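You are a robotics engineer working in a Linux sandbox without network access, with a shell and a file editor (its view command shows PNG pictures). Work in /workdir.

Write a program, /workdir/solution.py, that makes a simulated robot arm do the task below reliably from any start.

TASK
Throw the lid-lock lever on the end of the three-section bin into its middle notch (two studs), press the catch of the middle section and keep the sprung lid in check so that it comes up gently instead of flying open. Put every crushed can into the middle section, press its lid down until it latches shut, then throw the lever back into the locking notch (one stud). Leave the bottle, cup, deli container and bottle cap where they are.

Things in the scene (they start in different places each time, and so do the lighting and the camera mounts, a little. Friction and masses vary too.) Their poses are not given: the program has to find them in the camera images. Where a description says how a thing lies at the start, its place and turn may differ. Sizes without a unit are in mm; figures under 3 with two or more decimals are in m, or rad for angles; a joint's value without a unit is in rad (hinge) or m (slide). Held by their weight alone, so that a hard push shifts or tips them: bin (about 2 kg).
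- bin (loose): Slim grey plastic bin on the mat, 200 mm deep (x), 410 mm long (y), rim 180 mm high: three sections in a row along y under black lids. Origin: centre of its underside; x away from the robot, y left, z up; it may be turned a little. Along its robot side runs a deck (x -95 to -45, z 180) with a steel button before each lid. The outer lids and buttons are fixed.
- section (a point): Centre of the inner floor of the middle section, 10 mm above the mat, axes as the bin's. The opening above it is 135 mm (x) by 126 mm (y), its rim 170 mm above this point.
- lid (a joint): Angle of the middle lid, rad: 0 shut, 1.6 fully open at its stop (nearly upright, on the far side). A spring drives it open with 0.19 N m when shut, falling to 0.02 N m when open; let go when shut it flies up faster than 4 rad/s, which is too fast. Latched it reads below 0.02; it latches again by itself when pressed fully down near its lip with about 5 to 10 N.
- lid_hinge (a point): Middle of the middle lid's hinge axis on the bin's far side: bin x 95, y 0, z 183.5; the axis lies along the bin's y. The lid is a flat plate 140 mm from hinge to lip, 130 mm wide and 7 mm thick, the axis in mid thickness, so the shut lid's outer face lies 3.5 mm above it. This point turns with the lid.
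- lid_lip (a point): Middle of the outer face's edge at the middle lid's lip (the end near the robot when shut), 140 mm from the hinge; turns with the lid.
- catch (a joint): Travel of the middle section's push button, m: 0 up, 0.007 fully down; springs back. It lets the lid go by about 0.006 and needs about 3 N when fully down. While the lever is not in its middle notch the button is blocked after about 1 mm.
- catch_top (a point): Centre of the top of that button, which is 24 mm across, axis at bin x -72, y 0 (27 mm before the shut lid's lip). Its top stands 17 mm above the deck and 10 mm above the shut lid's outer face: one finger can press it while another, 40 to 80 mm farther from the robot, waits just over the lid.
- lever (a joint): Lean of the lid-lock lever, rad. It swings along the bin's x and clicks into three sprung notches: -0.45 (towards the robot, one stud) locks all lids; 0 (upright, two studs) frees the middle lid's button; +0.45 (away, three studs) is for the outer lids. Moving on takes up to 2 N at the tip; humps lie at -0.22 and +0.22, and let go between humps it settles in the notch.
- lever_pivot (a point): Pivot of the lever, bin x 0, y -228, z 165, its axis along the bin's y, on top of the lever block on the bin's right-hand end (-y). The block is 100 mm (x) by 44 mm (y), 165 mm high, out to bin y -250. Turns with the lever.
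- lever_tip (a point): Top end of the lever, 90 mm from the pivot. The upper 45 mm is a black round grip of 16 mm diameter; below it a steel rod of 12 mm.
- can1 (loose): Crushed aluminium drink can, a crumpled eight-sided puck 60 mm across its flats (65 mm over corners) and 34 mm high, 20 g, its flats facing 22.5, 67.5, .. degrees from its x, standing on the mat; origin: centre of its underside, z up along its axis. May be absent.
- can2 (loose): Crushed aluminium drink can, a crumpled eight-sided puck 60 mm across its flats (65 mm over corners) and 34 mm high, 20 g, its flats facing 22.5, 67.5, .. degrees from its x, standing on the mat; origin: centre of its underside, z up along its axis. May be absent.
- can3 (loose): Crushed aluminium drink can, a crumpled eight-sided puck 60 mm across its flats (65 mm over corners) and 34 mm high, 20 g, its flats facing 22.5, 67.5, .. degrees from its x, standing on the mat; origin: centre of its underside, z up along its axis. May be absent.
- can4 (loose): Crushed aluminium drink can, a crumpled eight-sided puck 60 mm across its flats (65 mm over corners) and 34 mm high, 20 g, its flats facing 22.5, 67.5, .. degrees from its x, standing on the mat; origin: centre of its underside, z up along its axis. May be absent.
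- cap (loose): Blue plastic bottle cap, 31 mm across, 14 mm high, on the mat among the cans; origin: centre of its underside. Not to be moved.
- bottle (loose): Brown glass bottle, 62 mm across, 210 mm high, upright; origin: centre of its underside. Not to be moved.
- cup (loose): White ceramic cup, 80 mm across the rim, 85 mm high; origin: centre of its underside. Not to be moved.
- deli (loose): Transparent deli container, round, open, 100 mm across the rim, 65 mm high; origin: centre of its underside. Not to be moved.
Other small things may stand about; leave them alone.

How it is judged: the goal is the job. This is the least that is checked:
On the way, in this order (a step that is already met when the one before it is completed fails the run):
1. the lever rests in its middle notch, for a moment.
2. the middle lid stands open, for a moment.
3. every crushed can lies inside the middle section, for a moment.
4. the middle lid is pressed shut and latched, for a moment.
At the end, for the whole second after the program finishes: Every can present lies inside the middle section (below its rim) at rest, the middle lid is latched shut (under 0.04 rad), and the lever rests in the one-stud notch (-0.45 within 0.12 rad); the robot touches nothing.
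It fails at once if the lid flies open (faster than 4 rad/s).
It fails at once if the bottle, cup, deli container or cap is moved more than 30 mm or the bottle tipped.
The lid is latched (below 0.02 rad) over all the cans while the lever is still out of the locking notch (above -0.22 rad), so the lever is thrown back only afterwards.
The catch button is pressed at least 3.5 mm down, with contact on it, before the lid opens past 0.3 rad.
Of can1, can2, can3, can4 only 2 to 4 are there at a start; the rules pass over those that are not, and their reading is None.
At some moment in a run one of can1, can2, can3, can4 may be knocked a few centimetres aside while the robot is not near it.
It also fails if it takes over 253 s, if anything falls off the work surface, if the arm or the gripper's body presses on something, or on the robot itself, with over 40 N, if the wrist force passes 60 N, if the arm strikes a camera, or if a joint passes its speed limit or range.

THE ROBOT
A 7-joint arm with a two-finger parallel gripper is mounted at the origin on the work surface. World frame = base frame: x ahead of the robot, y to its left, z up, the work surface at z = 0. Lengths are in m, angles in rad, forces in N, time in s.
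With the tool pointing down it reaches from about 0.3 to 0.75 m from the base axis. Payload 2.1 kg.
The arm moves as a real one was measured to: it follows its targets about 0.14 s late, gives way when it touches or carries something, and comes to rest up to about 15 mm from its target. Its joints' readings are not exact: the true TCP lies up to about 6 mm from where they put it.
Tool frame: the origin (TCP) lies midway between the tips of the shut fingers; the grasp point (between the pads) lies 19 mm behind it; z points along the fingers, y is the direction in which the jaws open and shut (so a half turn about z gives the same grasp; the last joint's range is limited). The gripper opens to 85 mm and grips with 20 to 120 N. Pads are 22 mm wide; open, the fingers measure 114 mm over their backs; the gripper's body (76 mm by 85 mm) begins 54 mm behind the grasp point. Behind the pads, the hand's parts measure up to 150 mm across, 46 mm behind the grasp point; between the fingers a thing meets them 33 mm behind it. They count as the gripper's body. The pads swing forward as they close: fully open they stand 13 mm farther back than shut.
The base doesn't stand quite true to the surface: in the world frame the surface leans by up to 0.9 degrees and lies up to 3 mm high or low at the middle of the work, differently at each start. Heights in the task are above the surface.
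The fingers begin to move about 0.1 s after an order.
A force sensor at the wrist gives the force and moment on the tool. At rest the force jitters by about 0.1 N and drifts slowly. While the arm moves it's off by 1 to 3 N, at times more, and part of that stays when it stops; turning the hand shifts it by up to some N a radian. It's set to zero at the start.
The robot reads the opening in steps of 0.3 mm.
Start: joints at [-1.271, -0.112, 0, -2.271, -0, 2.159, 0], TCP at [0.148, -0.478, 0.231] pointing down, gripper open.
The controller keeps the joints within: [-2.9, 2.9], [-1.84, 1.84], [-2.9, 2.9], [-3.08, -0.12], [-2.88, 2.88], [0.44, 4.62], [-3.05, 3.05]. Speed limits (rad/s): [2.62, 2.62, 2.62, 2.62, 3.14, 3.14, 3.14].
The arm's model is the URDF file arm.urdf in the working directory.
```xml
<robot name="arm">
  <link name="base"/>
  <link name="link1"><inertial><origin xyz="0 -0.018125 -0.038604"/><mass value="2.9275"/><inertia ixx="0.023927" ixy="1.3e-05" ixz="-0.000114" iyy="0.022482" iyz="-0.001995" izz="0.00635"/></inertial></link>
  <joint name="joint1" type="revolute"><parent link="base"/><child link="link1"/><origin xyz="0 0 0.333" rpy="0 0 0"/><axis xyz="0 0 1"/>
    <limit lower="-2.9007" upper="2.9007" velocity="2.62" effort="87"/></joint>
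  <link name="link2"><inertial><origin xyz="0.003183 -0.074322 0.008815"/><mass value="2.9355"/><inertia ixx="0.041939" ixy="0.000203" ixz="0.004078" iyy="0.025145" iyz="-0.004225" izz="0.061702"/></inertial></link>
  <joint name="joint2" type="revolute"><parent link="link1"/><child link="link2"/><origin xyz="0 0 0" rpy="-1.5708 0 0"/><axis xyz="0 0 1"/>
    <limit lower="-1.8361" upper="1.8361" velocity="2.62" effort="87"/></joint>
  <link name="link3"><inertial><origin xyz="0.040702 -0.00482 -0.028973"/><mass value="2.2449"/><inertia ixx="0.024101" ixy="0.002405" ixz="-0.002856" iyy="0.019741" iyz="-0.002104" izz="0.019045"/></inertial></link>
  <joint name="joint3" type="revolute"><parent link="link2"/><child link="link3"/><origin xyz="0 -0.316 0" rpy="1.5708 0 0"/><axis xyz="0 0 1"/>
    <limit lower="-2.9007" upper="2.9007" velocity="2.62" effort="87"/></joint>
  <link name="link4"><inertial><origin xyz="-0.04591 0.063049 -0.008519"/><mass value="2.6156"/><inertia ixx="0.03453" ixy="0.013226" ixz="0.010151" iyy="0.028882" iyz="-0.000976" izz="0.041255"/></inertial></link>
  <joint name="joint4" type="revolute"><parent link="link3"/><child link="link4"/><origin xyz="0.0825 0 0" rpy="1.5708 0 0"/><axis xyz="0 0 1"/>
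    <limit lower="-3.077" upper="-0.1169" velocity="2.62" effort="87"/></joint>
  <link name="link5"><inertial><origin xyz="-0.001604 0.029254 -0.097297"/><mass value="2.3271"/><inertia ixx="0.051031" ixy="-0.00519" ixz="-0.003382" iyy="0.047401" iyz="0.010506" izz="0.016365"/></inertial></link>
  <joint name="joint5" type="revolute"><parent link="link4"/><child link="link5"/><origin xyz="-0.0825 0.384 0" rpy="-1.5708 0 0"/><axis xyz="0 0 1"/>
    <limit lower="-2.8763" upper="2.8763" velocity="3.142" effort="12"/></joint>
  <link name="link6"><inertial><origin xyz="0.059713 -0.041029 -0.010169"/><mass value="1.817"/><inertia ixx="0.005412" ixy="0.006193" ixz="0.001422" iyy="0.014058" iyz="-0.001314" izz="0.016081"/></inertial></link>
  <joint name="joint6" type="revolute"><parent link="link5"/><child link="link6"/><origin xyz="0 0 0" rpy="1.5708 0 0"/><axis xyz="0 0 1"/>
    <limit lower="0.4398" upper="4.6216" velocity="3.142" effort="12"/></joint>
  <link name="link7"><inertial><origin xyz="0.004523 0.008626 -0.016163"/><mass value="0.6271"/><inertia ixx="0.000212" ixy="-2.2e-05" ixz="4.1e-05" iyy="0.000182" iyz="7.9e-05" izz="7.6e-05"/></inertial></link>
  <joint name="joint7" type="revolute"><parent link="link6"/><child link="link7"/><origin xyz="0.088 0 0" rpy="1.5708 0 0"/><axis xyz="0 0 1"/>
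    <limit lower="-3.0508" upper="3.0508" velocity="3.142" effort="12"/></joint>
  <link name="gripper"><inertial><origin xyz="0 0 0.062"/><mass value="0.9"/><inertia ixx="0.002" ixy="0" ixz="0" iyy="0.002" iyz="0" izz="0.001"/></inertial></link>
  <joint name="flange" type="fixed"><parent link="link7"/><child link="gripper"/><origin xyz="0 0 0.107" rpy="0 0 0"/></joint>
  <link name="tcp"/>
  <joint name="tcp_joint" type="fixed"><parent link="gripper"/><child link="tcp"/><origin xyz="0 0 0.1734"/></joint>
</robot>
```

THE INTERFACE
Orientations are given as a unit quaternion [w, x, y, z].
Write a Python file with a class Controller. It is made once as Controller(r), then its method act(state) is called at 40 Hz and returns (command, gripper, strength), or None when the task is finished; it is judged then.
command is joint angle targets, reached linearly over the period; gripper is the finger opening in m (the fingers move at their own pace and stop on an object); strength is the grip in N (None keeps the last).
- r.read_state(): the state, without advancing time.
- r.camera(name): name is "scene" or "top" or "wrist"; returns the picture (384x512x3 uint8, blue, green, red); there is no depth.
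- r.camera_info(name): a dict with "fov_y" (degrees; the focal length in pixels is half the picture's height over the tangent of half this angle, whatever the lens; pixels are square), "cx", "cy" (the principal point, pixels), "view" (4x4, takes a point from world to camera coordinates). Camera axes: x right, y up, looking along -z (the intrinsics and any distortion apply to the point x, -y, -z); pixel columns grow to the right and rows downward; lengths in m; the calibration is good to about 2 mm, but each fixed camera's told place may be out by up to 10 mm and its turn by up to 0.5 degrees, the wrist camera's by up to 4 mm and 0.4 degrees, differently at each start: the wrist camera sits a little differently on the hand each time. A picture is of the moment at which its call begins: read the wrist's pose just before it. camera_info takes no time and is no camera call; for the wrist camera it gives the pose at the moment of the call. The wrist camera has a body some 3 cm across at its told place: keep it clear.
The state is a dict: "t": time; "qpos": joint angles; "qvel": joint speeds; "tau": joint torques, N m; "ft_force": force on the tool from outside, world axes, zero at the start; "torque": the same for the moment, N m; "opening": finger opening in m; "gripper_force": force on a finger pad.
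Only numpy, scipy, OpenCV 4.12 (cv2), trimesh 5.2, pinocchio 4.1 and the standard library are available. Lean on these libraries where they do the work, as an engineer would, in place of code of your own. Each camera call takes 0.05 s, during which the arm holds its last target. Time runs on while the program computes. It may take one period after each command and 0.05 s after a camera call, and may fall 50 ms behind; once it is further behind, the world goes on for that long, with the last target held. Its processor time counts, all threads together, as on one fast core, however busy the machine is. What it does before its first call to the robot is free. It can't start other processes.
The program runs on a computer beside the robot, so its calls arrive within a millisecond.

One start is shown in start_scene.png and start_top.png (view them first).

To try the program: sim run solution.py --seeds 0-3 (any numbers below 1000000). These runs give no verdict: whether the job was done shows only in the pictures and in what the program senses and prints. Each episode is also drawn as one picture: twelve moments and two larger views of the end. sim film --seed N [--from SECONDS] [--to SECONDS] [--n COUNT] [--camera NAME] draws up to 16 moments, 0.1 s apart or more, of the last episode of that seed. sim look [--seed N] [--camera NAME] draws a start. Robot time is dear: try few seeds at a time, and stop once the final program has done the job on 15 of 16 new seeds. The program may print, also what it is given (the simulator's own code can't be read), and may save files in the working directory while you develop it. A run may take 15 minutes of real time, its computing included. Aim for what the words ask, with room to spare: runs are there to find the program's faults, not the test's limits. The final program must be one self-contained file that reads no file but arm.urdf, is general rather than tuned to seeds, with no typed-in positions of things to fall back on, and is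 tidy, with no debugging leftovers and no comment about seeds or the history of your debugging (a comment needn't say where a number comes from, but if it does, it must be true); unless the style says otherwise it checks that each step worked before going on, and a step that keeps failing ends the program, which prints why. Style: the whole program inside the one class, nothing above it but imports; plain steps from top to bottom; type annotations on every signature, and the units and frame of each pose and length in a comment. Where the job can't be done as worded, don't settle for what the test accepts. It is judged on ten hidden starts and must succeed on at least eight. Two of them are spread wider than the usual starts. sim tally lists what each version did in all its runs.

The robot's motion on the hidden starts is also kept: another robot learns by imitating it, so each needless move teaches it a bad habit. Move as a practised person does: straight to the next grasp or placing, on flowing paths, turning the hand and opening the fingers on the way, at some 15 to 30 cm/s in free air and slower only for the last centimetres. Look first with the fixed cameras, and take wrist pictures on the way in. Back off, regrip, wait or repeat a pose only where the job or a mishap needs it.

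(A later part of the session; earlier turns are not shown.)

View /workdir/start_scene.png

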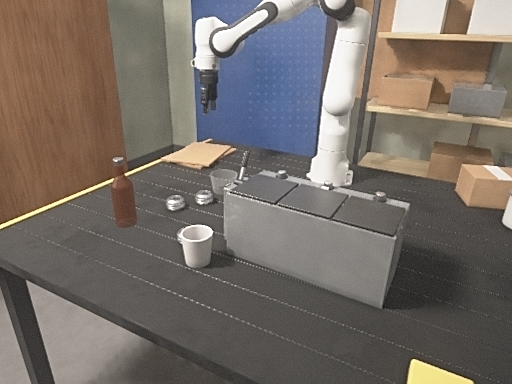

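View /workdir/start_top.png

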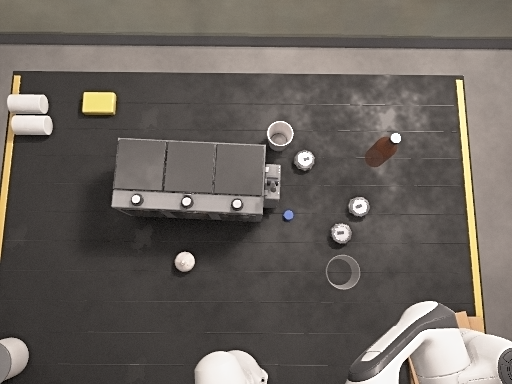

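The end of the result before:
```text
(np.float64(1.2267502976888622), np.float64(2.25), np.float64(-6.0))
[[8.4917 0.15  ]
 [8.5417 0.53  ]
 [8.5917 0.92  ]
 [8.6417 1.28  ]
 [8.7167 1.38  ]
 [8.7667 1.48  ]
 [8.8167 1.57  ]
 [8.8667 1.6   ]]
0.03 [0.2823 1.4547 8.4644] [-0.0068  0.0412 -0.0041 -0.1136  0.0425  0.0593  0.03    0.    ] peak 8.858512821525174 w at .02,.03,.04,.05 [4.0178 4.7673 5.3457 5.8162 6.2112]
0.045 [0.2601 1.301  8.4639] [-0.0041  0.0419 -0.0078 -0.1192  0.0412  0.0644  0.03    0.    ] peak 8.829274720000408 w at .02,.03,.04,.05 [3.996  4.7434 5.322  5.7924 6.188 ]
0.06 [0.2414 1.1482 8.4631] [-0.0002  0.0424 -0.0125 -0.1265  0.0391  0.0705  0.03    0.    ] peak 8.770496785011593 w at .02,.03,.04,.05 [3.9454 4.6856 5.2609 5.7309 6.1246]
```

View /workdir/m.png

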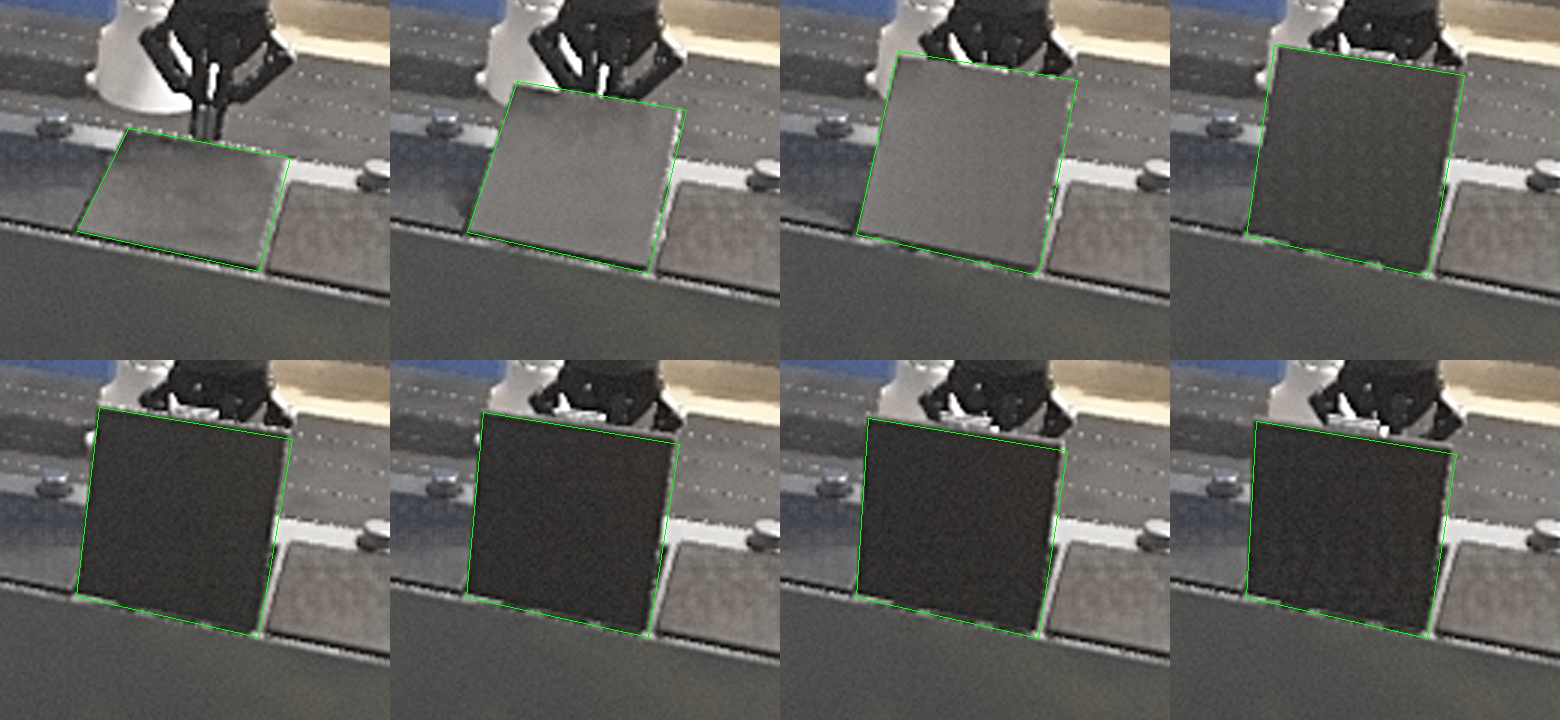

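```bash
cd /workdir; python3 - <<'E'
s=open('solution.py').read()
a=s.index('    def do_job('); b=s.index('    # ------------------------------------------------------------------ geometry')
s=s[:a]+'''    def do_job(self) -> Step:
        top = self.picture("top")
        self.find_bin(top)
        self.find_obstacles(top)
        self.find_cans(top)
        self.shut_detail = self.detail_behind_lid()
        yield from self.insist(self.unlock, "the lever would not go into its middle notch")
        yield from self.insist(self.open_lid, "the lid would not open")
        self.find_cans(self.picture("top"))
        while self.cans:
            yield from self.insist(self.move_can, "a can could not be brought to the bin")
        yield from self.insist(self.shut_lid, "the lid would not latch")
        yield from self.insist(self.lock, "the lever would not go into the locking notch")

    def insist(self, step: Callable[[], Step], complaint: str) -> Step:
        """Repeats a step until it reports success, and ends the program after a few tries."""
        for _ in range(self.TRIES):
            if (yield from step()):
                return
            print('RETRY', complaint)
        raise RuntimeError(complaint)

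    def unlock(self) -> Step:
        """Comes down astride the lever and pushes it upright with the near finger."""
        self.opening = self.WIDE
        x, y, z = -0.021, self.LEVER_Y, 0.213  # m, bin: the TCP astride the lever
        self.go(self.at(x, y, 0.32, self.ACROSS))
        yield from self.until_left(0.25)
        self.go(self.at(x, y, z, self.ACROSS), 0.16)
        yield from self.wait(0.15)
        shift = self.sight_button(-1, self.picture("wrist"))
        self.top_bias += shift
        self.posts[:, :2] += shift
        yield from self.until_left(0.15)
        self.go(self.at(self.WIDE / 2 - 0.015, y, z + 0.010, self.ACROSS), 0.08)
        yield from self.until_left(0.0)
        self.picture('wrist')
        return True

    def open_lid(self) -> Step:
        """Presses the catch with the near finger, then leads the lid up under the far one."""
        gap = 0.050  # m between the pads
        near, far = -gap / 2 - 0.004, gap / 2  # m from the TCP: middle and inner edge of the tips

        def tip_at(side: float, x: float, z: float, lean: float) -> np.ndarray:
            """Pose with a fingertip at bin x, z (m); at this gap the tips stand 3 mm back."""
            c, s = np.cos(lean), np.sin(lean)
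            return self.at(x - side * c + 0.003 * s, 0, z - side * s - 0.003 * c, self.ACROSS, lean)

        # The hand is tipped so that the far finger meets the lid just as the catch lets go.
        tipped, rocked = -0.065, 0.04  # rad of lean
        self.go(tip_at(near, self.BUTTON_X, 0.226, tipped), 0.22)
        yield from self.wait(0.4)
        self.opening = gap
        yield from self.until_left(0.35)
        self.sight_button(0, self.picture("wrist"))
        yield from self.until_left(0.15)
        self.go(tip_at(near, self.BUTTON_X, self.BUTTON_Z + 0.010, tipped), 0.08)
        yield from self.until_left(0.1)
        trim = self.trim.copy()
        pressed = yield from self.press(9.0, 0.035)

        # Rocking back on the button lets the lid rise past the catch before the button comes up.
        self.go(self.goal() + tip_at(near, 0, 0, rocked) - tip_at(near, 0, 0, tipped), 0.1)
        yield from self.until_left(-0.03)
        self.ease_off(trim)
        if pressed:
            bottom = tip_at(near, self.BUTTON_X, self.BUTTON_Z - self.BUTTON_TRAVEL, rocked)
            self.bin[2] += self.pose_now()[2] - bottom[2]
        print('dz', self.bin[2])
        self.go(np.array([tip_at(far, *self.lid_point(angle, 0.115), rocked + self.lean_for_lid(angle))
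                          for angle in np.linspace(0.1, self.LID_OPEN + 0.04, 32)]), 0.13)
        yield from self.until_left(0.15)
        self.go(self.goal() + self.at(0.004, 0, 0.06) - self.at(0, 0, 0))
        yield from self.until_left(0.25)
        detail = self.detail_behind_lid()
        print('detail', detail, self.shut_detail)
        return detail < 0.5 * self.shut_detail

    def move_can(self) -> Step:
        """Takes the can that is easiest to get at to the bin, and looks at what is left."""
        if not self.cans:
            return True
        can, grasp = self.choose_grasp()
        if not (yield from self.reach(can, grasp)):
            return False
        self.opening = 0.04
        yield from self.wait(0.4)
        print('held', self.state['opening'])
        if not self.holding():
            yield from self.back_off()
            return False

        self.go(self.raised(self.goal(), self.CARRY_Z))
        yield from self.until_left(0.6)
        mouth = self.at(0.015, 0, self.CARRY_Z)
        yield from self.travel(mouth)
        yield from self.until_left(0.4)
        if not self.holding():
            yield from self.back_off()
            return False
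        self.go(self.raised(mouth, 0.165), 0.22)
        yield from self.until_left(0.05)
        print('still', self.state['opening'])
        self.opening = 0.074
        yield from self.wait(0.1)
        self.forget(can)
        self.find_cans(self.picture("top"))
        yield from self.wait(0.1)
        self.go(mouth)
        yield from self.until_left(0.35)
        return True

    def reach(self, can: np.ndarray, grasp: np.ndarray) -> Step:
        """Brings the open fingers down round a can, steering by the wrist camera on the way."""
        self.opening = self.WIDE
        yield from self.travel(self.raised(grasp, self.CARRY_Z))
        yield from self.until_left(0.55)
        self.go(grasp + [0, 0, 0.025, 0, 0, 0])
        for height, slack in ((0.20, 0.06), (0.11, 0.015)):  # m: height of a look, largest correction
            while self.planned(self.state["t"] - self.LAG)[2] > grasp[2] + height:
                yield
            seen = self.sight_can(can)
            if seen is None:
                self.forget(can)
                yield from self.back_off()
                return False
            shift = seen - can[:2]
            print('can shift', shift.round(4))
            can[:2] = seen
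            self.nudge(shift)
            moved = np.linalg.norm(shift)
            if moved > slack or moved > 0.015 and self.clearance(self.goal()[None], can)[0] < 0.015:
                self.halt()
                self.go(self.raised(self.goal(), self.CARRY_Z))
                yield from self.until_left(0.3)
                return False
        free = self.state["ft_force"][2]
        yield from self.until_left(0.3)
        self.go(self.raised(self.goal(), grasp[2] - self.bin[2]), 0.08)
        while self.time_left() > 0.1:
            if self.state["ft_force"][2] - free > 12.0:
                yield from self.back_off()
                return False
            yield
        return True

    def back_off(self) -> Step:
        """After a mishap: lets go, clears the top camera's view and finds the cans afresh."""
        self.halt()
        self.opening = self.WIDE
        yield from self.wait(0.3)
        self.go(self.raised(self.goal(), self.CARRY_Z))
        yield from self.until_left(0.4)
        yield from self.travel(self.at(0.015, 0, self.CARRY_Z))
        yield from self.until_left(0.0)
        self.find_cans(self.picture("top"))

    def shut_lid(self) -> Step:
        """Reaches over the lid, draws it down with the fingertips and presses it home."""
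        self.opening = 0.005
        arc = []
        for angle in np.linspace(self.LID_OPEN + 0.12, 0.08, 33):
            x, z = self.lid_point(angle, 0.128 - 0.008 * angle)
            arc.append(self.at(x + 0.011, 0, z, 0, self.lean_for_lid(angle)))
        self.go(self.raised(self.goal(), 0.35))
        yield from self.until_left(0.3)
        self.go(self.raised(arc[0], 0.35))
        yield from self.until_left(0.25)
        self.picture('wrist')
        self.go(arc[0])
        yield from self.until_left(0.2)
        self.go(np.array(arc), 0.16)
        yield from self.until_left(0.2)
        self.picture('wrist')
        yield from self.until_left(0.1)
        trim = self.trim.copy()
        yield from self.press(10.0, 0.04)
        print('lid z', self.pose_now()[2] - self.bin[2])
        self.ease_off(trim)
        self.go(self.raised(self.goal(), 0.218), 0.1)
        yield from self.until_left(0.1)
        wrist = self.picture('wrist')
        self.sight_button(0, wrist)
        return True

    def lock(self) -> Step:
        """Draws the lever towards the robot from behind and lifts away."""
        y, z = self.LEVER_Y, 0.228  # m, bin: where the fingertips meet the grip
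        self.go(self.at(0.038, y, z), 0.24)
        yield from self.until_left(0.1)
        self.picture('wrist')
        self.go(self.at(-0.004, y, z - 0.003), 0.08)
        yield from self.until_left(0.05)
        self.go(self.at(0.025, y, 0.275))
        yield from self.until_left(-self.LAG)
        self.picture('wrist')
        return True

    def holding(self) -> bool:
        return 0.052 < self.state["opening"] < 0.072

    def forget(self, can: np.ndarray) -> None:
        self.cans = [other for other in self.cans if other is not can]

'''+s[b:]
s=s.replace("import Generator","import Callable, Generator")
s=s.replace("        self.job = self.do_job()","        self.cans: list[np.ndarray] = []  # still on the mat: x, y (m, world), heading (rad)\n        self.shut_detail = 0.0\n        self.job = self.do_job()")
s=s.replace('''    def in_bin(''','''    def raised(self, pose: np.ndarray, height: float) -> np.ndarray:
        """The same pose at another height (m above the mat)."""
        return np.r_[pose[:2], self.bin[2] + height, pose[3:]]

    def in_bin(''')
s=s.replace('''poses: np.ndarray, posts: np.ndarray) -> np.ndarray:
        """For each pose, the gap (m) between the open hand or the wrist and the bin or any post."""
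''','''poses: np.ndarray, can: np.ndarray | None = None) -> np.ndarray:
        """For each pose, the gap (m) from the open hand or the wrist to anything but the given can."""
        posts = np.vstack([self.posts] + [(*other[:2], 0.033, 0.034) for other in self.cans if other is not can])
''')
s=s.replace("def choose_grasp(self, cans: list[np.ndarray])","def choose_grasp(self)").replace("        for can in cans:\n            others = [np.r_[other[:2], 0.033, 0.034] for other in cans if other is not can]\n","        for can in self.cans:\n").replace("self.clearance(poses, np.vstack([self.posts] + others))","self.clearance(poses, can)")
a=s.index('    def find_cans('); b=s.index('    # ------------------------------------------------------------------ moving')
s=s[:a]+'''    def find_cans(self, top: Picture) -> None:
        """Updates the cans on the mat. If fewer show than are known, the unseen ones are kept."""
        cans = []
        for spot in self.find_round(top, self.WORK_AREA, self.CAN_RIMS, 0.003, 0.05):
            place = spot[:2] + self.top_bias
            if spot[2] > 0.55 and not self.hidden(top[1], place):
                heading = self.can_heading(top, spot)
                if heading is not None:
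                    cans.append(np.r_[place, heading])
        self.cans.sort(key=lambda can: min((np.linalg.norm(can[:2] - seen[:2]) for seen in cans), default=0))
        print('cans', len(cans), 'known', len(self.cans))
        self.cans = cans + self.cans[len(cans):]

    def sight_button(self, index: int, wrist: Picture) -> np.ndarray:
        """Corrects the bin's place and the move under way by one button; returns the shift (m)."""
        expected = self.at(self.BUTTON_X, index * self.BUTTON_PITCH, 0)[:2]
        spots = self.find_round(wrist, (*expected, 0.03, 0.03), self.BUTTON_RIMS, 0.001, 0.02)
        if not len(spots) or spots[0, 2] < 0.4:
            raise RuntimeError("the wrist camera does not see the button")
        shift = spots[0, :2] - expected
        print('button', index, shift.round(4), spots[:2, 2].round(2))
        self.bin[:2] += shift
        self.nudge(shift)
        return shift

    def sight_can(self, can: np.ndarray) -> np.ndarray | None:
        """x, y (m, world) of the can nearest the expected place in a wrist picture, if any."""
        spots = self.find_round(self.picture("wrist"), (*can[:2], 0.07, 0.07), self.CAN_RIMS, 0.002, 0.04)
        print(spots[:2, 2].round(2).tolist())
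        spots = spots[spots[:, 2] > 0.5, :2]
        return spots[np.linalg.norm(spots - can[:2], axis=1).argmin()] if len(spots) else None

    def detail_behind_lid(self) -> float:
        """Strength of the edges where the open lid would stand in the scene picture.

        The plain face of the open lid hides the edges of the deck and the button.
        """
        image, camera = self.picture("scene")
        corners = np.array([self.at(self.HINGE_X, y, self.HINGE_Z + z)[:3]
                            for y, z in ((-0.04, 0.03), (0.04, 0.03), (0.04, 0.11), (-0.04, 0.11))])
        mask = cv2.fillConvexPoly(np.zeros(image.shape[:2], np.uint8),
                                  cv2.perspectiveTransform(corners[None], camera).astype(np.int32), 1)
        grey = cv2.GaussianBlur(image[..., 1], (0, 0), 1.0)
        return float(np.hypot(*np.gradient(grey))[mask > 0].mean())

'''+s[b:]
s=s.replace('''    def nudge(''','''    def travel(self, pose: np.ndarray) -> Step:
        """Starts the level move to a pose, by way of the bin's right end if the open lid is near."""
        room = self.clearance(np.linspace(self.goal(), pose, 20)).min()
        if room < 0.03:
            print('VIA', room)
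            self.go(self.at(0.015, -0.13, self.CARRY_Z))
            yield from self.until_left(0.4)
        self.go(pose)

    def nudge(''')
a=s.index('    def until_left('); b=s.index('    def pose_now(')
s=s[:a]+'''    def time_left(self) -> float:
        return max((sum(stroke[:3]) for stroke in self.strokes), default=0.0) - self.state["t"]

    def until_left(self, seconds: float) -> Step:
        """Runs until the plan has this much time left, so that the next stroke can overlap it."""
        yield from self.wait(self.time_left() - seconds)

    def press(self, force: float, depth: float) -> Step:
        """Sinks by at most `depth` until the hand bears this force; reports whether it does."""
        limit = self.state["ft_force"][2] + force
        self.go(self.goal() - [0, 0, depth, 0, 0, 0], self.SLOW)
        while self.state["ft_force"][2] < limit and self.time_left() > 0:
            yield
        self.halt()
        return self.state["ft_force"][2] >= limit

    def ease_off(self, trim: np.ndarray) -> None:
        """Stops pressing: the plan takes the hand's height and the servo its trim from before."""
        self.halt()
        self.origin[2], self.trim = self.pose_now()[2], trim

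'''+s[b:]
open('solution.py','w').write(s)
E
bash run.sh 7; bash run.sh 22;  bash run.sh 39; python3 tr.py 7 3 7 1 | cut -c1-130
```

```text
seed 7: ran (31.87 s, 1.02 s of it while the program computed)
  peaks (forces smoothed over 0.04 s; joint_speed as a share of its limit): {'wrist_N': 16.5, 'joint_speed': 0.62}
  printed:
    0.05 cans 2 known 0
    2.68 button -1 [0.0041 0.0023] [0.9  0.29]
    5.16 button 0 [-0.002   0.0017] [0.74 0.3 ]
    6.93 dz 0.003505621131852321
    8.78 detail 0.008366243913769722 0.0523218996822834
    8.89 cans 2 known 2
    8.89 grasp [ 0.401 -0.445  0.012  0.038  0.     0.   ] room 0.036
    11.47 [0.87, 0.31]
    11.47 can shift [ 0.0005 -0.0043]
    11.80 [0.79, 0.31]
    11.80 can shift [-0.001   0.0001]
    12.65 held 0.060775
    16.45 still 0.060775
    16.60 cans 1 known 1
    17.27 grasp [ 0.645 -0.118  0.012 -0.386 -0.185  0.075] room 0.009
    17.27 VIA -0.007
    18.97 [0.89, 0.31]
    18.97 can shift [0.0046 0.0006]
    19.27 [0.88, 0.43]
    19.27 can shift [-0.0012  0.0004]
    20.12 held 0.060225
    20.98 VIA -0.007
    23.05 still 0.060225
    23.23 cans 0 known 0
    27.38 lid z 0.18182267496863008
    27.86 button 0 [0.0014 0.001 ] [0.87 0.3 ]
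    id -80368
seed 7 drawn, picture: /workdir/pics/film_52_7.png
1 run
seed 22: ran (40.49 s, 1.02 s of it while the program computed)
  peaks (forces smoothed over 0.04 s; joint_speed as a share of its limit): {'wrist_N': 16.31, 'joint_speed': 0.46}
  printed:
    0.05 cans 3 known 0
    3.08 button -1 [0.008  0.0048] [0.91 0.28]
    5.55 button 0 [-0.0018  0.0012] [0.62 0.32]
    7.50 dz -0.0007399614240157781
    9.35 detail 0.00887901708483696 0.049111127853393555
    9.40 cans 3 known 3
    9.40 grasp [ 0.563 -0.335  0.007  0.087  0.     0.   ] room 0.027
    11.73 [0.91, 0.37]
    11.73 can shift [0.0023 0.0024]
    12.06 [0.9, 0.39]
    12.06 can shift [0.0008 0.0001]
    12.91 held 0.059675000000000006
    16.36 still 0.059675000000000006
    16.51 cans 2 known 2
    17.21 grasp [ 0.494 -0.433  0.007  0.247  0.     0.   ] room 0.034
    19.83 [0.91, 0.22]
    19.83 can shift [0.0033 0.0001]
    20.16 [0.86, 0.24]
    20.16 can shift [0.0002 0.0005]
    21.01 held 0.05995
    24.86 still 0.05995
    25.01 cans 1 known 1
    25.68 grasp [ 0.52  -0.167  0.007  0.64   0.     0.   ] room 0.041
    27.38 [0.9, 0.28]
    27.38 can shift [-0.0015  0.0021]
    27.70 [0.9, 0.29]
    27.70 can shift [-0.001 -0.   ]
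    28.55 held 0.059675000000000006
    31.48 still 0.059675000000000006
    31.65 cans 0 known 0
    35.91 lid z 0.1805592637032848
    36.38 button 0 [-0.0024  0.0033] [0.81 0.25]
    id -57085
seed 22 drawn, picture: /workdir/pics/film_53_22.png
1 run
seed 39: ran (35.56 s, 0.66 s of it while the program computed)
  peaks (forces smoothed over 0.04 s; joint_speed as a share of its limit): {'wrist_N': 17.28, 'joint_speed': 0.31}
  printed:
    0.05 cans 2 known 0
    3.12 button -1 [0.0033 0.0045] [0.94 0.42]
    5.60 button 0 [-0.0031  0.0004] [0.77 0.29]
    7.35 dz 0.005939449693076693
    9.20 detail 0.012406670488417149 0.0500754676759243
    9.25 cans 2 known 2
    9.25 grasp [ 0.375 -0.312  0.014 -0.905  0.    -0.   ] room 0.031
    12.30 [0.82, 0.29]
    12.30 can shift [ 0.0012 -0.001 ]
    12.57 [0.8, 0.38]
    12.57 can shift [-0.0005  0.0013]
    13.43 held 0.0594
    17.57 still 0.0594
    17.73 cans 1 known 1
    18.40 grasp [ 0.618 -0.321  0.014  0.694 -0.154 -0.128] room 0.03
    21.38 [0.84, 0.23]
    21.38 can shift [-0.0006  0.0004]
    21.63 [0.79, 0.21]
    21.63 can shift [-0.0012  0.0003]
    22.48 held 0.0594
    26.61 still 0.0594
    26.76 cans 0 known 0
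    30.98 lid z 0.18228248016866117
    31.45 button 0 [-0.0019  0.0027] [0.78 0.34]
    id -45273
seed 39 drawn, picture: /workdir/pics/film_54_39.png
1 run
3.01 [ -20. -228.  267.] err [ 1.4  0.4 -0.1] lean [-2.  0.] v 0.181 F [ 0.4 -1.2 -0.3] 83.9
3.03 [ -20.1 -228.   262.4] err [ 1.1  0.2 -0.7] lean [-2.  0.] v 0.181 F [ 0.3 -0.4 -0.1] 83.9
3.06 [ -20.3 -228.   258. ] err [ 0.8  0.1 -1.1] lean [-2.  0.] v 0.176 F [ 0.9 -0.4 -0.5] 83.9
3.08 [ -20.5 -227.9  253.6] err [ 0.5  0.1 -1.5] lean [-2.  0.] v 0.172 F [ 1.  -0.2 -1.3] 83.9
3.11 [ -20.8 -227.9  249.4] err [ 0.2  0.1 -1.7] lean [-2.  0.] v 0.168 F [ 0.9 -1.4 -0.4] 83.9
3.13 [ -21.  -227.9  245.2] err [-0.   0.1 -1.9] lean [-2.  0.] v 0.165 F [ 0.9 -0.9 -0.7] 83.9
3.16 [ -21.3 -227.9  241.1] err [-0.3  0.1 -2. ] lean [-2.  0.] v 0.162 F [ 0.2 -0.8 -0.6] 83.9
3.18 [ -21.5 -227.9  237.1] err [-0.5  0.1 -2. ] lean [-2.  0.] v 0.159 F [ 0.6 -0.8 -0.1] 83.9
3.21 [ -21.7 -227.8  233.2] err [-0.7  0.2 -1.9] lean [-2.  0.] v 0.154 F [ 0.8 -1.1 -0.2] 83.9
3.23 [ -21.8 -227.8  229.3] err [-0.8  0.2 -1.8] lean [-1.  0.] v 0.152 F [ 0.3 -0.9 -0.5] 83.9
3.26 [ -21.9 -227.8  225.6] err [-0.9  0.2 -1.5] lean [-1.  0.] v 0.147 F [ 0.5 -1.7 -0.7] 83.9
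3.28 [ -21.9 -227.8  222.1] err [-0.9  0.2 -1.3] lean [-0.  0.] v 0.134 F [ 0.7 -0.8 -0.6] 83.9
3.31 [ -21.9 -227.8  219. ] err [-0.9  0.2 -1.1] lean [0. 0.] v 0.116 F [ 0.1 -0.8 -1.3] 83.9
3.33 [ -21.8 -227.8  216.5] err [-0.8  0.2 -1. ] lean [ 1. -0.] v 0.091 F [-0.1 -0.2 -1.7] 83.9
3.36 [ -21.4 -227.8  214.5] err [-0.7  0.2 -1. ] lean [ 2. -0.] v 0.066 F [-0.7 -0.3 -1.3] 83.9
3.38 [ -20.8 -227.9  213.3] err [-0.7  0.1 -1. ] lean [ 3. -0.] v 0.050 F [-1.3 -0.5 -0.9] 83.9
3.41 [ -19.8 -228.   212.7] err [-0.8 -0.  -1.1] lean [ 4. -0.] v 0.049 F [-1.3 -0.3 -0.7] 83.9
3.43 [ -18.6 -228.2  212.6] err [-1.2 -0.2 -1.2] lean [ 4. -0.] v 0.053 F [-1.1  0.  -0.7] 83.9
3.46 [ -17.  -228.3  212.9] err [-1.5 -0.3 -1.3] lean [ 4. -0.] v 0.072 F [-0.7 -0.1 -0.4] 83.9
3.48 [ -15.2 -228.5  213.3] err [-1.7 -0.5 -1.2] lean [ 5. -0.] v 0.073 F [-0.4 -0.3 -0.7] 83.9
3.51 [ -13.4 -228.7  213.8] err [-1.8 -0.7 -1.1] lean [ 5. -0.] v 0.076 F [-0.2 -0.3  0. ] 83.9
3.53 [ -11.6 -228.9  214.4] err [-2.  -0.9 -0.9] lean [ 5. -0.] v 0.079 F [0.3 0.  0.4] 83.9
3.56 [  -9.7 -229.   215. ] err [-2.1 -1.  -0.7] lean [ 4. -0.] v 0.082 F [-0.5  1.  -0.4] 83.9
3.58 [  -7.8 -229.1  215.7] err [-2.1 -1.1 -0.5] lean [ 4. -0.] v 0.083 F [-0.4  0.5 -0.3] 83.9
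3.61 [  -5.8 -229.2  216.3] err [-2.  -1.2 -0.3] lean [ 4. -0.] v 0.086 F [-0.5 -0.4 -0.6] 83.9
3.63 [  -3.8 -229.3  216.9] err [-2.  -1.3 -0. ] lean [ 4. -0.] v 0.064 F [-2.6  0.2 -0.6] 83.9
3.66 [  -2.6 -229.2  217.3] err [-2.8 -1.2 -0.1] lean [ 0. -0.] v 0.030 F [-4.3 -0.1  0.3] 83.9
3.68 [  -2.  -229.1  217.4] err [-4.1 -1.1 -0.4] lean [-4.  0.] v 0.024 F [-4.8 -0.5  1.4] 83.9
3.71 [  -1.3 -229.1  217.6] err [-5.3 -1.1 -0.7] lean [-8.  1.] v 0.032 F [-4.6 -0.8  1.9] 83.9
3.73 [  -0.4 -229.1  217.9] err [-6.4 -1.1 -0.8] lean [-12.   1.] v 0.044 F [-5.6 -0.7  2.1] 83.9
3.76 [   0.8 -229.1  218.3] err [-7.2 -1.1 -0.7] lean [-14.   2.] v 0.056 F [-5.8 -0.7  3.1] 83.9
3.78 [   2.2 -229.1  219. ] err [-7.7 -1.1 -0.4] lean [-15.   2.] v 0.074 F [-5.5 -0.4  3.1] 83.9
3.81 [   4.  -229.1  219.9] err [-7.9 -1.1  0. ] lean [-16.   2.] v 0.087 F [-5.  -0.2  3.6] 83.9
3.83 [   6.  -229.1  220.9] err [-7.8 -1.1  0.6] lean [-15.   2.] v 0.099 F [-4.7 -0.6  3.2] 83.9
3.86 [   8.4 -229.1  222. ] err [-7.4 -1.1  1.3] lean [-13.   1.] v 0.112 F [-4.2 -0.8  3.7] 83.9
3.88 [  11.1 -229.   223.1] err [-6.7 -1.   2. ] lean [-11.   1.] v 0.121 F [-3.8 -0.6  3.8] 83.9
3.91 [  13.9 -229.   224.2] err [-5.8 -1.   2.7] lean [-8.  1.] v 0.125 F [-3.  -1.7  3.3] 83.9
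3.93 [  16.8 -228.9  225.3] err [-4.9 -0.9  3.4] lean [-5.  1.] v 0.124 F [-1.8 -1.8  2.9] 83.9
3.96 [  19.6 -228.9  226.2] err [-3.9 -0.9  3.9] lean [-3.  0.] v 0.114 F [-0.8 -1.7  1.7] 83.9
3.98 [  22.2 -228.8  226.9] err [-2.9 -0.8  4.3] lean [-1.  0.] v 0.098 F [ 1.  -0.8  1.2] 83.9
4.01 [  24.3 -228.8  227.3] err [-1.9 -0.8  4.5] lean [ 1. -0.] v 0.076 F [ 1.  -0.2  0.7] 83.9
4.08 [  27.8 -228.7  226.8] err [ 0.8 -0.7  3.8] lean [ 1. -0.] v 0.031 F [ 0.4 -0.1 -0.1] 83.9
4.11 [  28.4 -228.7  226.3] err [ 1.4 -0.7  3.3] lean [ 1. -0.] v 0.034 F [ 0.3 -0.6 -0.1] 83.9
4.13 [  29.  -228.8  225.7] err [ 2.  -0.8  2.7] lean [ 2. -0.] v 0.030 F [-0.5 -1.  -0.3] 83.9
4.16 [  29.4 -228.8  225.1] err [ 2.4 -0.8  2.1] lean [ 2. -0.] v 0.026 F [-0.2 -1.3  0.1] 83.9
4.18 [  29.7 -228.7  224.6] err [ 2.7 -0.8  1.6] lean [ 3. -0.] v 0.021 F [ 0.3 -1.6 -0. ] 83.9
4.21 [  29.8 -228.2  224.2] err [ 3.  -0.8  1.2] lean [ 2. -0.] v 0.028 F [ 0.4 -1.9 -0.7] 83.9
4.23 [  29.6 -227.3  223.9] err [ 3.1 -0.8  0.9] lean [ 2. -0.] v 0.049 F [-0.2 -1.5  0.2] 83.9
4.26 [  29.4 -225.9  223.5] err [ 3.2 -0.8  0.5] lean [ 1. -0.] v 0.068 F [-0.1 -1.7 -0.2] 83.9
4.28 [  29.  -224.   223.1] err [ 3.5 -0.8  0.1] lean [ 0. -0.] v 0.095 F [ 0.3 -2.1 -0.2] 83.9
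4.31 [  28.6 -221.3  222.5] err [ 3.9 -0.8 -0.4] lean [-1.  0.] v 0.122 F [ 0.3 -1.8  0.2] 83.9
4.33 [  28.  -218.1  222. ] err [ 4.3 -0.8 -1. ] lean [-2.  0.] v 0.147 F [ 0.5 -1.7 -0.1] 83.9
4.36 [  27.2 -214.3  221.4] err [ 4.7 -0.9 -1.5] lean [-4.  0.] v 0.171 F [ 0.5 -1.4 -0. ] 83.9
4.38 [  26.3 -209.9  220.7] err [ 5.1 -0.9 -2.1] lean [-5.  0.] v 0.191 F [ 1.2 -1.4 -0.4] 83.9
4.41 [  25.2 -205.1  220.1] err [ 5.6 -0.9 -2.7] lean [-7.  0.] v 0.207 F [ 1.  -2.1 -0.1] 83.9
4.43 [  24.  -199.9  219.6] err [ 5.9 -0.9 -3.2] lean [-8.  0.] v 0.220 F [ 1.5 -0.6  0.3] 83.9
4.46 [  22.7 -194.5  219. ] err [ 6.2 -0.8 -3.7] lean [-10.   0.] v 0.226 F [ 1.  -0.  -0.7] 83.9
4.48 [  21.3 -189.   218.6] err [ 6.5 -0.5 -4.1] lean [-11.   0.] v 0.229 F [ 0.4 -0.5 -1.2] 83.9
4.51 [  19.8 -183.5  218.2] err [ 6.6 -0.2 -4.4] lean [-12.   0.] v 0.230 F [ 0.  -0.2 -0.8] 83.9
4.53 [  18.3 -177.9  217.9] err [ 6.7  0.  -4.7] lean [-13.  -0.] v 0.231 F [-0.2 -0.4 -0.3] 83.9
4.56 [  16.7 -172.4  217.7] err [ 6.7  0.3 -4.9] lean [-15.  -0.] v 0.232 F [ 0.3 -0.1  0.3] 83.9
4.58 [  14.9 -166.9  217.6] err [ 6.6  0.6 -4.9] lean [-16.  -0.] v 0.231 F [ 0.1 -0.  -0.7] 81.7
4.61 [  13.1 -161.4  217.5] err [ 6.3  0.8 -4.9] lean [-17.  -1.] v 0.230 F [-0.8  0.2 -0.6] 78.4
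4.63 [  11.1 -156.   217.6] err [ 6.   1.  -4.8] lean [-18.  -1.] v 0.230 F [-0.7  0.1 -0.8] 75.1
4.66 [   9.1 -150.6  217.7] err [ 5.6  1.1 -4.6] lean [-20.  -1.] v 0.231 F [ 0.  -0.3 -1.2] 71.8
4.68 [   7.  -145.3  218. ] err [ 5.1  1.2 -4.4] lean [-21.  -2.] v 0.229 F [ 0.8 -0.7 -0.5] 68.2
4.71 [   4.9 -140.   218.3] err [ 4.6  1.2 -4. ] lean [-23.  -2.] v 0.226 F [ 0.8 -0.8  0.5] 64.6
4.73 [   2.8 -134.8  218.6] err [ 4.1  1.1 -3.6] lean [-24.  -2.] v 0.224 F [ 0.2 -0.   0.8] 61.1
4.76 [   0.6 -129.7  219.1] err [ 3.6  1.  -3.1] lean [-26.  -3.] v 0.222 F [-0.3  0.2 -0.5] 57.5
4.78 [  -1.5 -124.6  219.5] err [ 3.1  0.8 -2.7] lean [-27.  -3.] v 0.218 F [-0.2  0.9 -0.5] 53.6
4.81 [  -3.6 -119.6  220. ] err [ 2.6  0.6 -2.2] lean [-28.  -4.] v 0.218 F [-0.6  0.6  0.5] 50.9
4.83 [  -5.7 -114.6  220.4] err [ 2.2  0.3 -1.7] lean [-30.  -4.] v 0.215 F [-0.6 -0.6  0. ] 50.1
4.86 [  -7.7 -109.7  220.9] err [ 1.7 -0.  -1.2] lean [-31.  -5.] v 0.215 F [-0.4 -0.3 -1.1] 50.1
4.88 [  -9.7 -104.8  221.3] err [ 1.4 -0.4 -0.7] lean [-32.  -5.] v 0.213 F [-0.5 -1.  -0.3] 50.1
4.91 [-11.7 -99.9 221.7] err [ 1.  -0.7 -0.2] lean [-33.  -6.] v 0.213 F [-0.4 -0.8 -0.2] 50.1
4.93 [-13.6 -95.  222.1] err [ 0.7 -1.1  0.2] lean [-34.  -6.] v 0.211 F [-1.3 -1.4 -0. ] 50.1
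4.96 [-15.5 -90.  222.4] err [ 0.5 -1.4  0.6] lean [-35.  -7.] v 0.212 F [-0.4 -0.2  0.9] 50.1
4.98 [-17.3 -85.  222.7] err [ 0.3 -1.6  0.9] lean [-37.  -7.] v 0.213 F [0.4 0.3 1.3] 50.1
5.01 [-19.  -79.9 223. ] err [ 0.2 -1.8  1.2] lean [-38.  -7.] v 0.215 F [-0.6  0.   0.5] 50.1
5.03 [-20.6 -74.8 223.1] err [ 0.2 -1.9  1.3] lean [-39.  -7.] v 0.217 F [-0.2 -0.   0.7] 50.1
5.06 [-22.3 -69.6 223. ] err [ 0.1 -2.   1.3] lean [-41.  -6.] v 0.219 F [-0.4 -0.1 -0.3] 50.1
5.08 [-24.  -64.4 222.9] err [ 0.1 -2.   1.3] lean [-42.  -6.] v 0.221 F [-0.4  0.6  0. ] 50.1
5.11 [-23.5 -60.6 222.8] err [-0.1 -2.1  1.2] lean [-44.  -5.] v 0.221 F [ 0.5 -0.1 -0.2] 50.1
5.23 [-31.7 -37.9 222.5] err [-0.2 -5.7  1.1] lean [-49.  -5.] v 0.137 F [-0.1  1.5  0.1] 50.1
5.26 [-32.9 -34.7 222.4] err [ 0.2 -7.6  1.1] lean [-50.  -5.] v 0.138 F [ 0.8 -0.9  0.6] 50.1
5.28 [-34.3 -31.1 222.4] err [ 0.3 -9.   1.1] lean [-51.  -4.] v 0.164 F [ 0.2 -2.5 -0.5] 50.1
5.31 [-35.9 -27.1 222.4] err [ 0.3 -9.7  1.2] lean [-53.  -2.] v 0.183 F [-0.  -2.3 -0.8] 50.1
5.33 [-37.6 -22.8 222.5] err [ 0.  -9.5  1.3] lean [-55.  -1.] v 0.188 F [-0.5 -1.1 -0.4] 50.1
5.36 [-39.2 -18.4 222.6] err [-0.3 -8.8  1.4] lean [-57.  -0.] v 0.186 F [ 0.7 -1.3 -1.2] 50.1
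5.38 [-40.8 -14.2 222.6] err [-0.7 -7.7  1.5] lean [-58.   0.] v 0.175 F [ 0.6 -0.2 -0.7] 50.1
5.41 [-42.2 -10.3 222.7] err [-1.1 -6.2  1.6] lean [-59.   1.] v 0.159 F [ 0.4  0.4 -0.1] 50.1
5.43 [-43.5  -6.8 222.8] err [-1.6 -4.5  1.6] lean [-60.   1.] v 0.139 F [-0.  1. -0.] 50.1
5.46 [-44.8  -3.9 222.7] err [-2.3 -2.7  1.6] lean [-60.   1.] v 0.117 F [-0.2  1.2 -0.1] 50.1
5.48 [-45.8  -1.5 222.5] err [-2.9 -1.1  1.7] lean [-60.   0.] v 0.093 F [-0.4  0.8  0.3] 50.1
5.51 [-46.8   0.4 222.1] err [-3.6  0.5  1.9] lean [-61.  -0.] v 0.078 F [-0.7  1.1  1.9] 50.1
5.53 [-47.5   1.8 221.3] err [-4.3  1.8  2.2] lean [-62.  -1.] v 0.071 F [-0.9  0.7  2. ] 50.1
5.56 [-47.9   2.9 220. ] err [-4.6  2.9  2.5] lean [-63.  -1.] v 0.072 F [-0.7  0.7  0.5] 50.1
5.58 [-47.9   3.6 218.3] err [-4.7  3.6  2.8] lean [-64.  -2.] v 0.075 F [-0.3  0.8 -0. ] 50.1
5.61 [-47.8   4.  216.5] err [-4.5  4.   3. ] lean [-64.  -2.] v 0.080 F [-0.1  0.5 -0.8] 50.1
5.63 [-47.4   4.2 214.5] err [-4.1  4.2  2.9] lean [-64.  -2.] v 0.084 F [-0.2  0.1 -0.3] 50.1
5.66 [-46.9   4.3 212.4] err [-3.7  4.3  2.8] lean [-64.  -3.] v 0.088 F [ 0.1 -0.3 -0.6] 50.1
5.68 [-46.5   4.4 210.2] err [-3.2  4.4  2.7] lean [-64.  -3.] v 0.090 F [ 0.5 -0.9 -0.6] 50.1
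5.71 [-46.    4.5 208.1] err [-2.8  4.5  2.5] lean [-64.  -3.] v 0.086 F [ 0.2 -0.5 -0.9] 50.1
5.73 [-45.6   4.6 206.1] err [-2.3  4.6  2.1] lean [-64.  -3.] v 0.076 F [-0.1 -0.1 -0.5] 50.1
5.76 [-45.2   4.7 204.5] err [-1.9  4.7  1.6] lean [-64.  -3.] v 0.061 F [-0.2 -0.3 -0.9] 50.1
5.78 [-44.8   4.8 203.2] err [-1.5  4.8  0.9] lean [-64.  -3.] v 0.048 F [-0.4 -0.5 -0.3] 50.1
5.81 [-44.5   4.7 202.1] err [-1.2  4.7  0.3] lean [-64.  -3.] v 0.041 F [-0.2 -0.5 -0.2] 50.1
5.83 [-44.3   4.7 201.1] err [-1.   4.7 -0.2] lean [-65.  -3.] v 0.039 F [-0.3 -0.6  0.3] 50.1
5.86 [-44.1   4.6 200.2] err [-0.9  4.6 -0.6] lean [-66.  -3.] v 0.041 F [-0.3 -0.   0.9] 50.1
5.88 [-44.    4.4 199.1] err [-0.7  4.4 -0.9] lean [-66.  -4.] v 0.042 F [ 0.2 -0.1  0.3] 50.1
5.91 [-43.8   4.2 198.1] err [-0.6  4.2 -1.1] lean [-67.  -4.] v 0.041 F [-0.1 -0.3 -0.1] 50.1
5.93 [-43.7   4.1 197.2] err [-0.4  4.1 -1.3] lean [-67.  -4.] v 0.041 F [-0.3 -0.7 -0.7] 50.1
5.96 [-43.5   3.9 196.3] err [-0.2  3.9 -1.5] lean [-67.  -4.] v 0.035 F [-0.6 -0.1  0.8] 50.1
5.98 [-43.5   3.8 195.4] err [-0.2  3.8 -1.6] lean [-68.  -3.] v 0.030 F [-0.8 -0.   1.1] 50.1
6.01 [-43.5   3.8 194.7] err [-0.2  3.8 -1.5] lean [-68.  -3.] v 0.025 F [-0.3  0.4  1.4] 50.1
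6.03 [-43.5   3.8 194.2] err [-0.2  3.8 -1.3] lean [-69.  -2.] v 0.021 F [-0.5  0.2  1.5] 50.1
6.06 [-43.5   3.8 193.7] err [-0.2  3.8 -1.1] lean [-69.  -2.] v 0.016 F [-0.8  0.6  1.2] 50.1
6.08 [-43.5   3.8 193.3] err [-0.2  3.8 -0.7] lean [-69.  -1.] v 0.013 F [-0.5  0.3  1.5] 50.1
6.11 [-43.5   3.8 193. ] err [-0.2  3.8 -0.3] lean [-68.  -1.] v 0.012 F [-0.7  0.6  1.8] 50.1
6.13 [-43.5   3.7 192.7] err [-0.2  3.7  0.2] lean [-68.  -0.] v 0.012 F [-0.9  0.8  1.9] 50.1
6.16 [-43.5   3.7 192.4] err [-0.2  3.7  0.7] lean [-68.   0.] v 0.013 F [-0.8  1.   2.1] 50.1
6.18 [-43.5   3.7 192.1] err [-0.2  3.7  1.1] lean [-67.   1.] v 0.010 F [-0.9  1.3  1.7] 50.1
6.21 [-43.5   3.7 191.8] err [-0.2  3.7  1.5] lean [-67.   1.] v 0.013 F [-1.1  1.4  1.9] 50.1
6.23 [-43.4   3.7 191.5] err [-0.2  3.7  2. ] lean [-66.   2.] v 0.012 F [-2.1  1.4  3.9] 50.1
6.26 [-43.4   3.7 191.2] err [-0.2  3.7  2.4] lean [-66.   2.] v 0.011 F [-1.4  1.5  3.9] 50.1
6.28 [-43.5   3.7 190.9] err [-0.2  3.7  2.9] lean [-65.   3.] v 0.010 F [-1.9  1.1  4.1] 50.1
6.31 [-43.4   3.7 190.6] err [-0.2  3.7  3.4] lean [-65.   3.] v 0.012 F [-1.7  1.4  4.3] 50.1
6.33 [-43.4   3.7 190.3] err [-0.2  3.7  3.8] lean [-64.   3.] v 0.012 F [-2.   1.5  4.9] 50.1
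6.36 [-43.4   3.7 190. ] err [-0.2  3.7  4.3] lean [-64.   4.] v 0.012 F [-2.2  1.8  5.4] 50.1
6.38 [-43.4   3.7 189.8] err [-0.2  3.7  4.7] lean [-63.   4.] v 0.011 F [-2.2  1.7  5.5] 50.1
6.41 [-43.4   3.7 189.5] err [-0.2  3.7  5.2] lean [-63.   5.] v 0.011 F [-2.3  1.6  6. ] 50.1
6.43 [-43.4   3.7 189.2] err [-0.2  3.7  8.1] lean [-62.   5.] v 0.008 F [-2.6  2.   8.5] 50.1
6.46 [-43.4   3.7 189. ] err [-0.2  3.7  7.9] lean [-62.   6.] v 0.002 F [-3.9  1.1 11.3] 50.1
6.48 [-43.4   3.7 189. ] err [-0.2  3.7  7.9] lean [-62.   6.] v 0.004 F [-4.2  1.5 11.8] 50.1
6.51 [-43.4   3.7 189.1] err [-0.1  3.7  7.9] lean [-62.   6.] v 0.001 F [-4.4  1.6 10.9] 50.1
6.53 [-43.4   3.7 189.1] err [-0.1  3.7  8. ] lean [-62.   6.] v 0.004 F [-4.2  1.7 10. ] 50.1
6.56 [-43.5   3.7 189.2] err [-0.2  3.7  8. ] lean [-62.   6.] v 0.002 F [-2.4  2.1  8.9] 50.1
6.58 [-43.4   3.7 189.3] err [-0.2  3.7  8. ] lean [-60.   7.] v 0.001 F [-2.2  1.7  8.6] 50.1
6.61 [-43.4   3.7 189.3] err [-0.2  3.7  7.9] lean [-57.   8.] v 0.002 F [-1.8  1.1  9.8] 50.1
6.63 [-43.4   3.7 189.3] err [-0.2  3.7  7.8] lean [-52.  10.] v 0.002 F [-2.2  1.  11.2] 50.1
6.66 [-43.4   3.7 189.4] err [-0.2  3.7  7.6] lean [-46.  12.] v 0.006 F [-2.8  1.  11.7] 50.1
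6.68 [-43.3   3.7 189.6] err [-0.2  3.7  7.5] lean [-40.  15.] v 0.006 F [-3.6  1.4 11.6] 50.1
6.71 [-43.3   3.7 189.7] err [-0.2  3.7  7.4] lean [-32.  18.] v 0.008 F [-4.   1.9 11.8] 50.1
6.73 [-43.2   3.7 189.9] err [-0.1  3.7  7.4] lean [-25.  20.] v 0.009 F [-4.8  1.6 12.6] 50.1
6.76 [-43.2   3.7 190.2] err [-0.1  3.7  7.4] lean [-17.  22.] v 0.011 F [-4.2  2.  12.6] 50.1
6.78 [-43.2   3.7 190.4] err [-0.1  3.7  7.4] lean [-8. 24.] v 0.010 F [-4.5  2.6 12.7] 50.1
6.81 [-43.1   3.7 190.6] err [-0.1  3.7  7.4] lean [ 0. 25.] v 0.009 F [-5.   2.8 13.3] 50.1
6.83 [-43.1   3.7 190.9] err [-0.1  3.7  7.4] lean [ 9. 25.] v 0.010 F [-5.   3.  13.2] 50.1
6.86 [-43.1   3.7 191.1] err [-0.1  3.7  7.4] lean [18. 25.] v 0.009 F [-5.2  3.5 14.3] 50.1
6.88 [-43.    3.7 191.3] err [-0.1  3.7  7.4] lean [27. 25.] v 0.010 F [-6.   3.1 14.3] 50.1
6.91 [-43.    3.7 191.5] err [-0.1  3.7  7.5] lean [34. 24.] v 0.007 F [-6.3  3.6 14.9] 50.1
6.93 [-43.    3.7 191.7] err [-0.1  3.7  0. ] lean [39. 23.] v 0.006 F [-6.3  3.3 15. ] 50.1
6.96 [-43.    3.7 191.8] err [-0.1  3.7  0.1] lean [43. 22.] v 0.005 F [-6.1  3.2 15.2] 50.1
6.98 [-43.2   4.1 192.2] err [-0.3  4.1  0.6] lean [45. 22.] v 0.026 F [-1.2 -1.8  7.9] 50.1
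```

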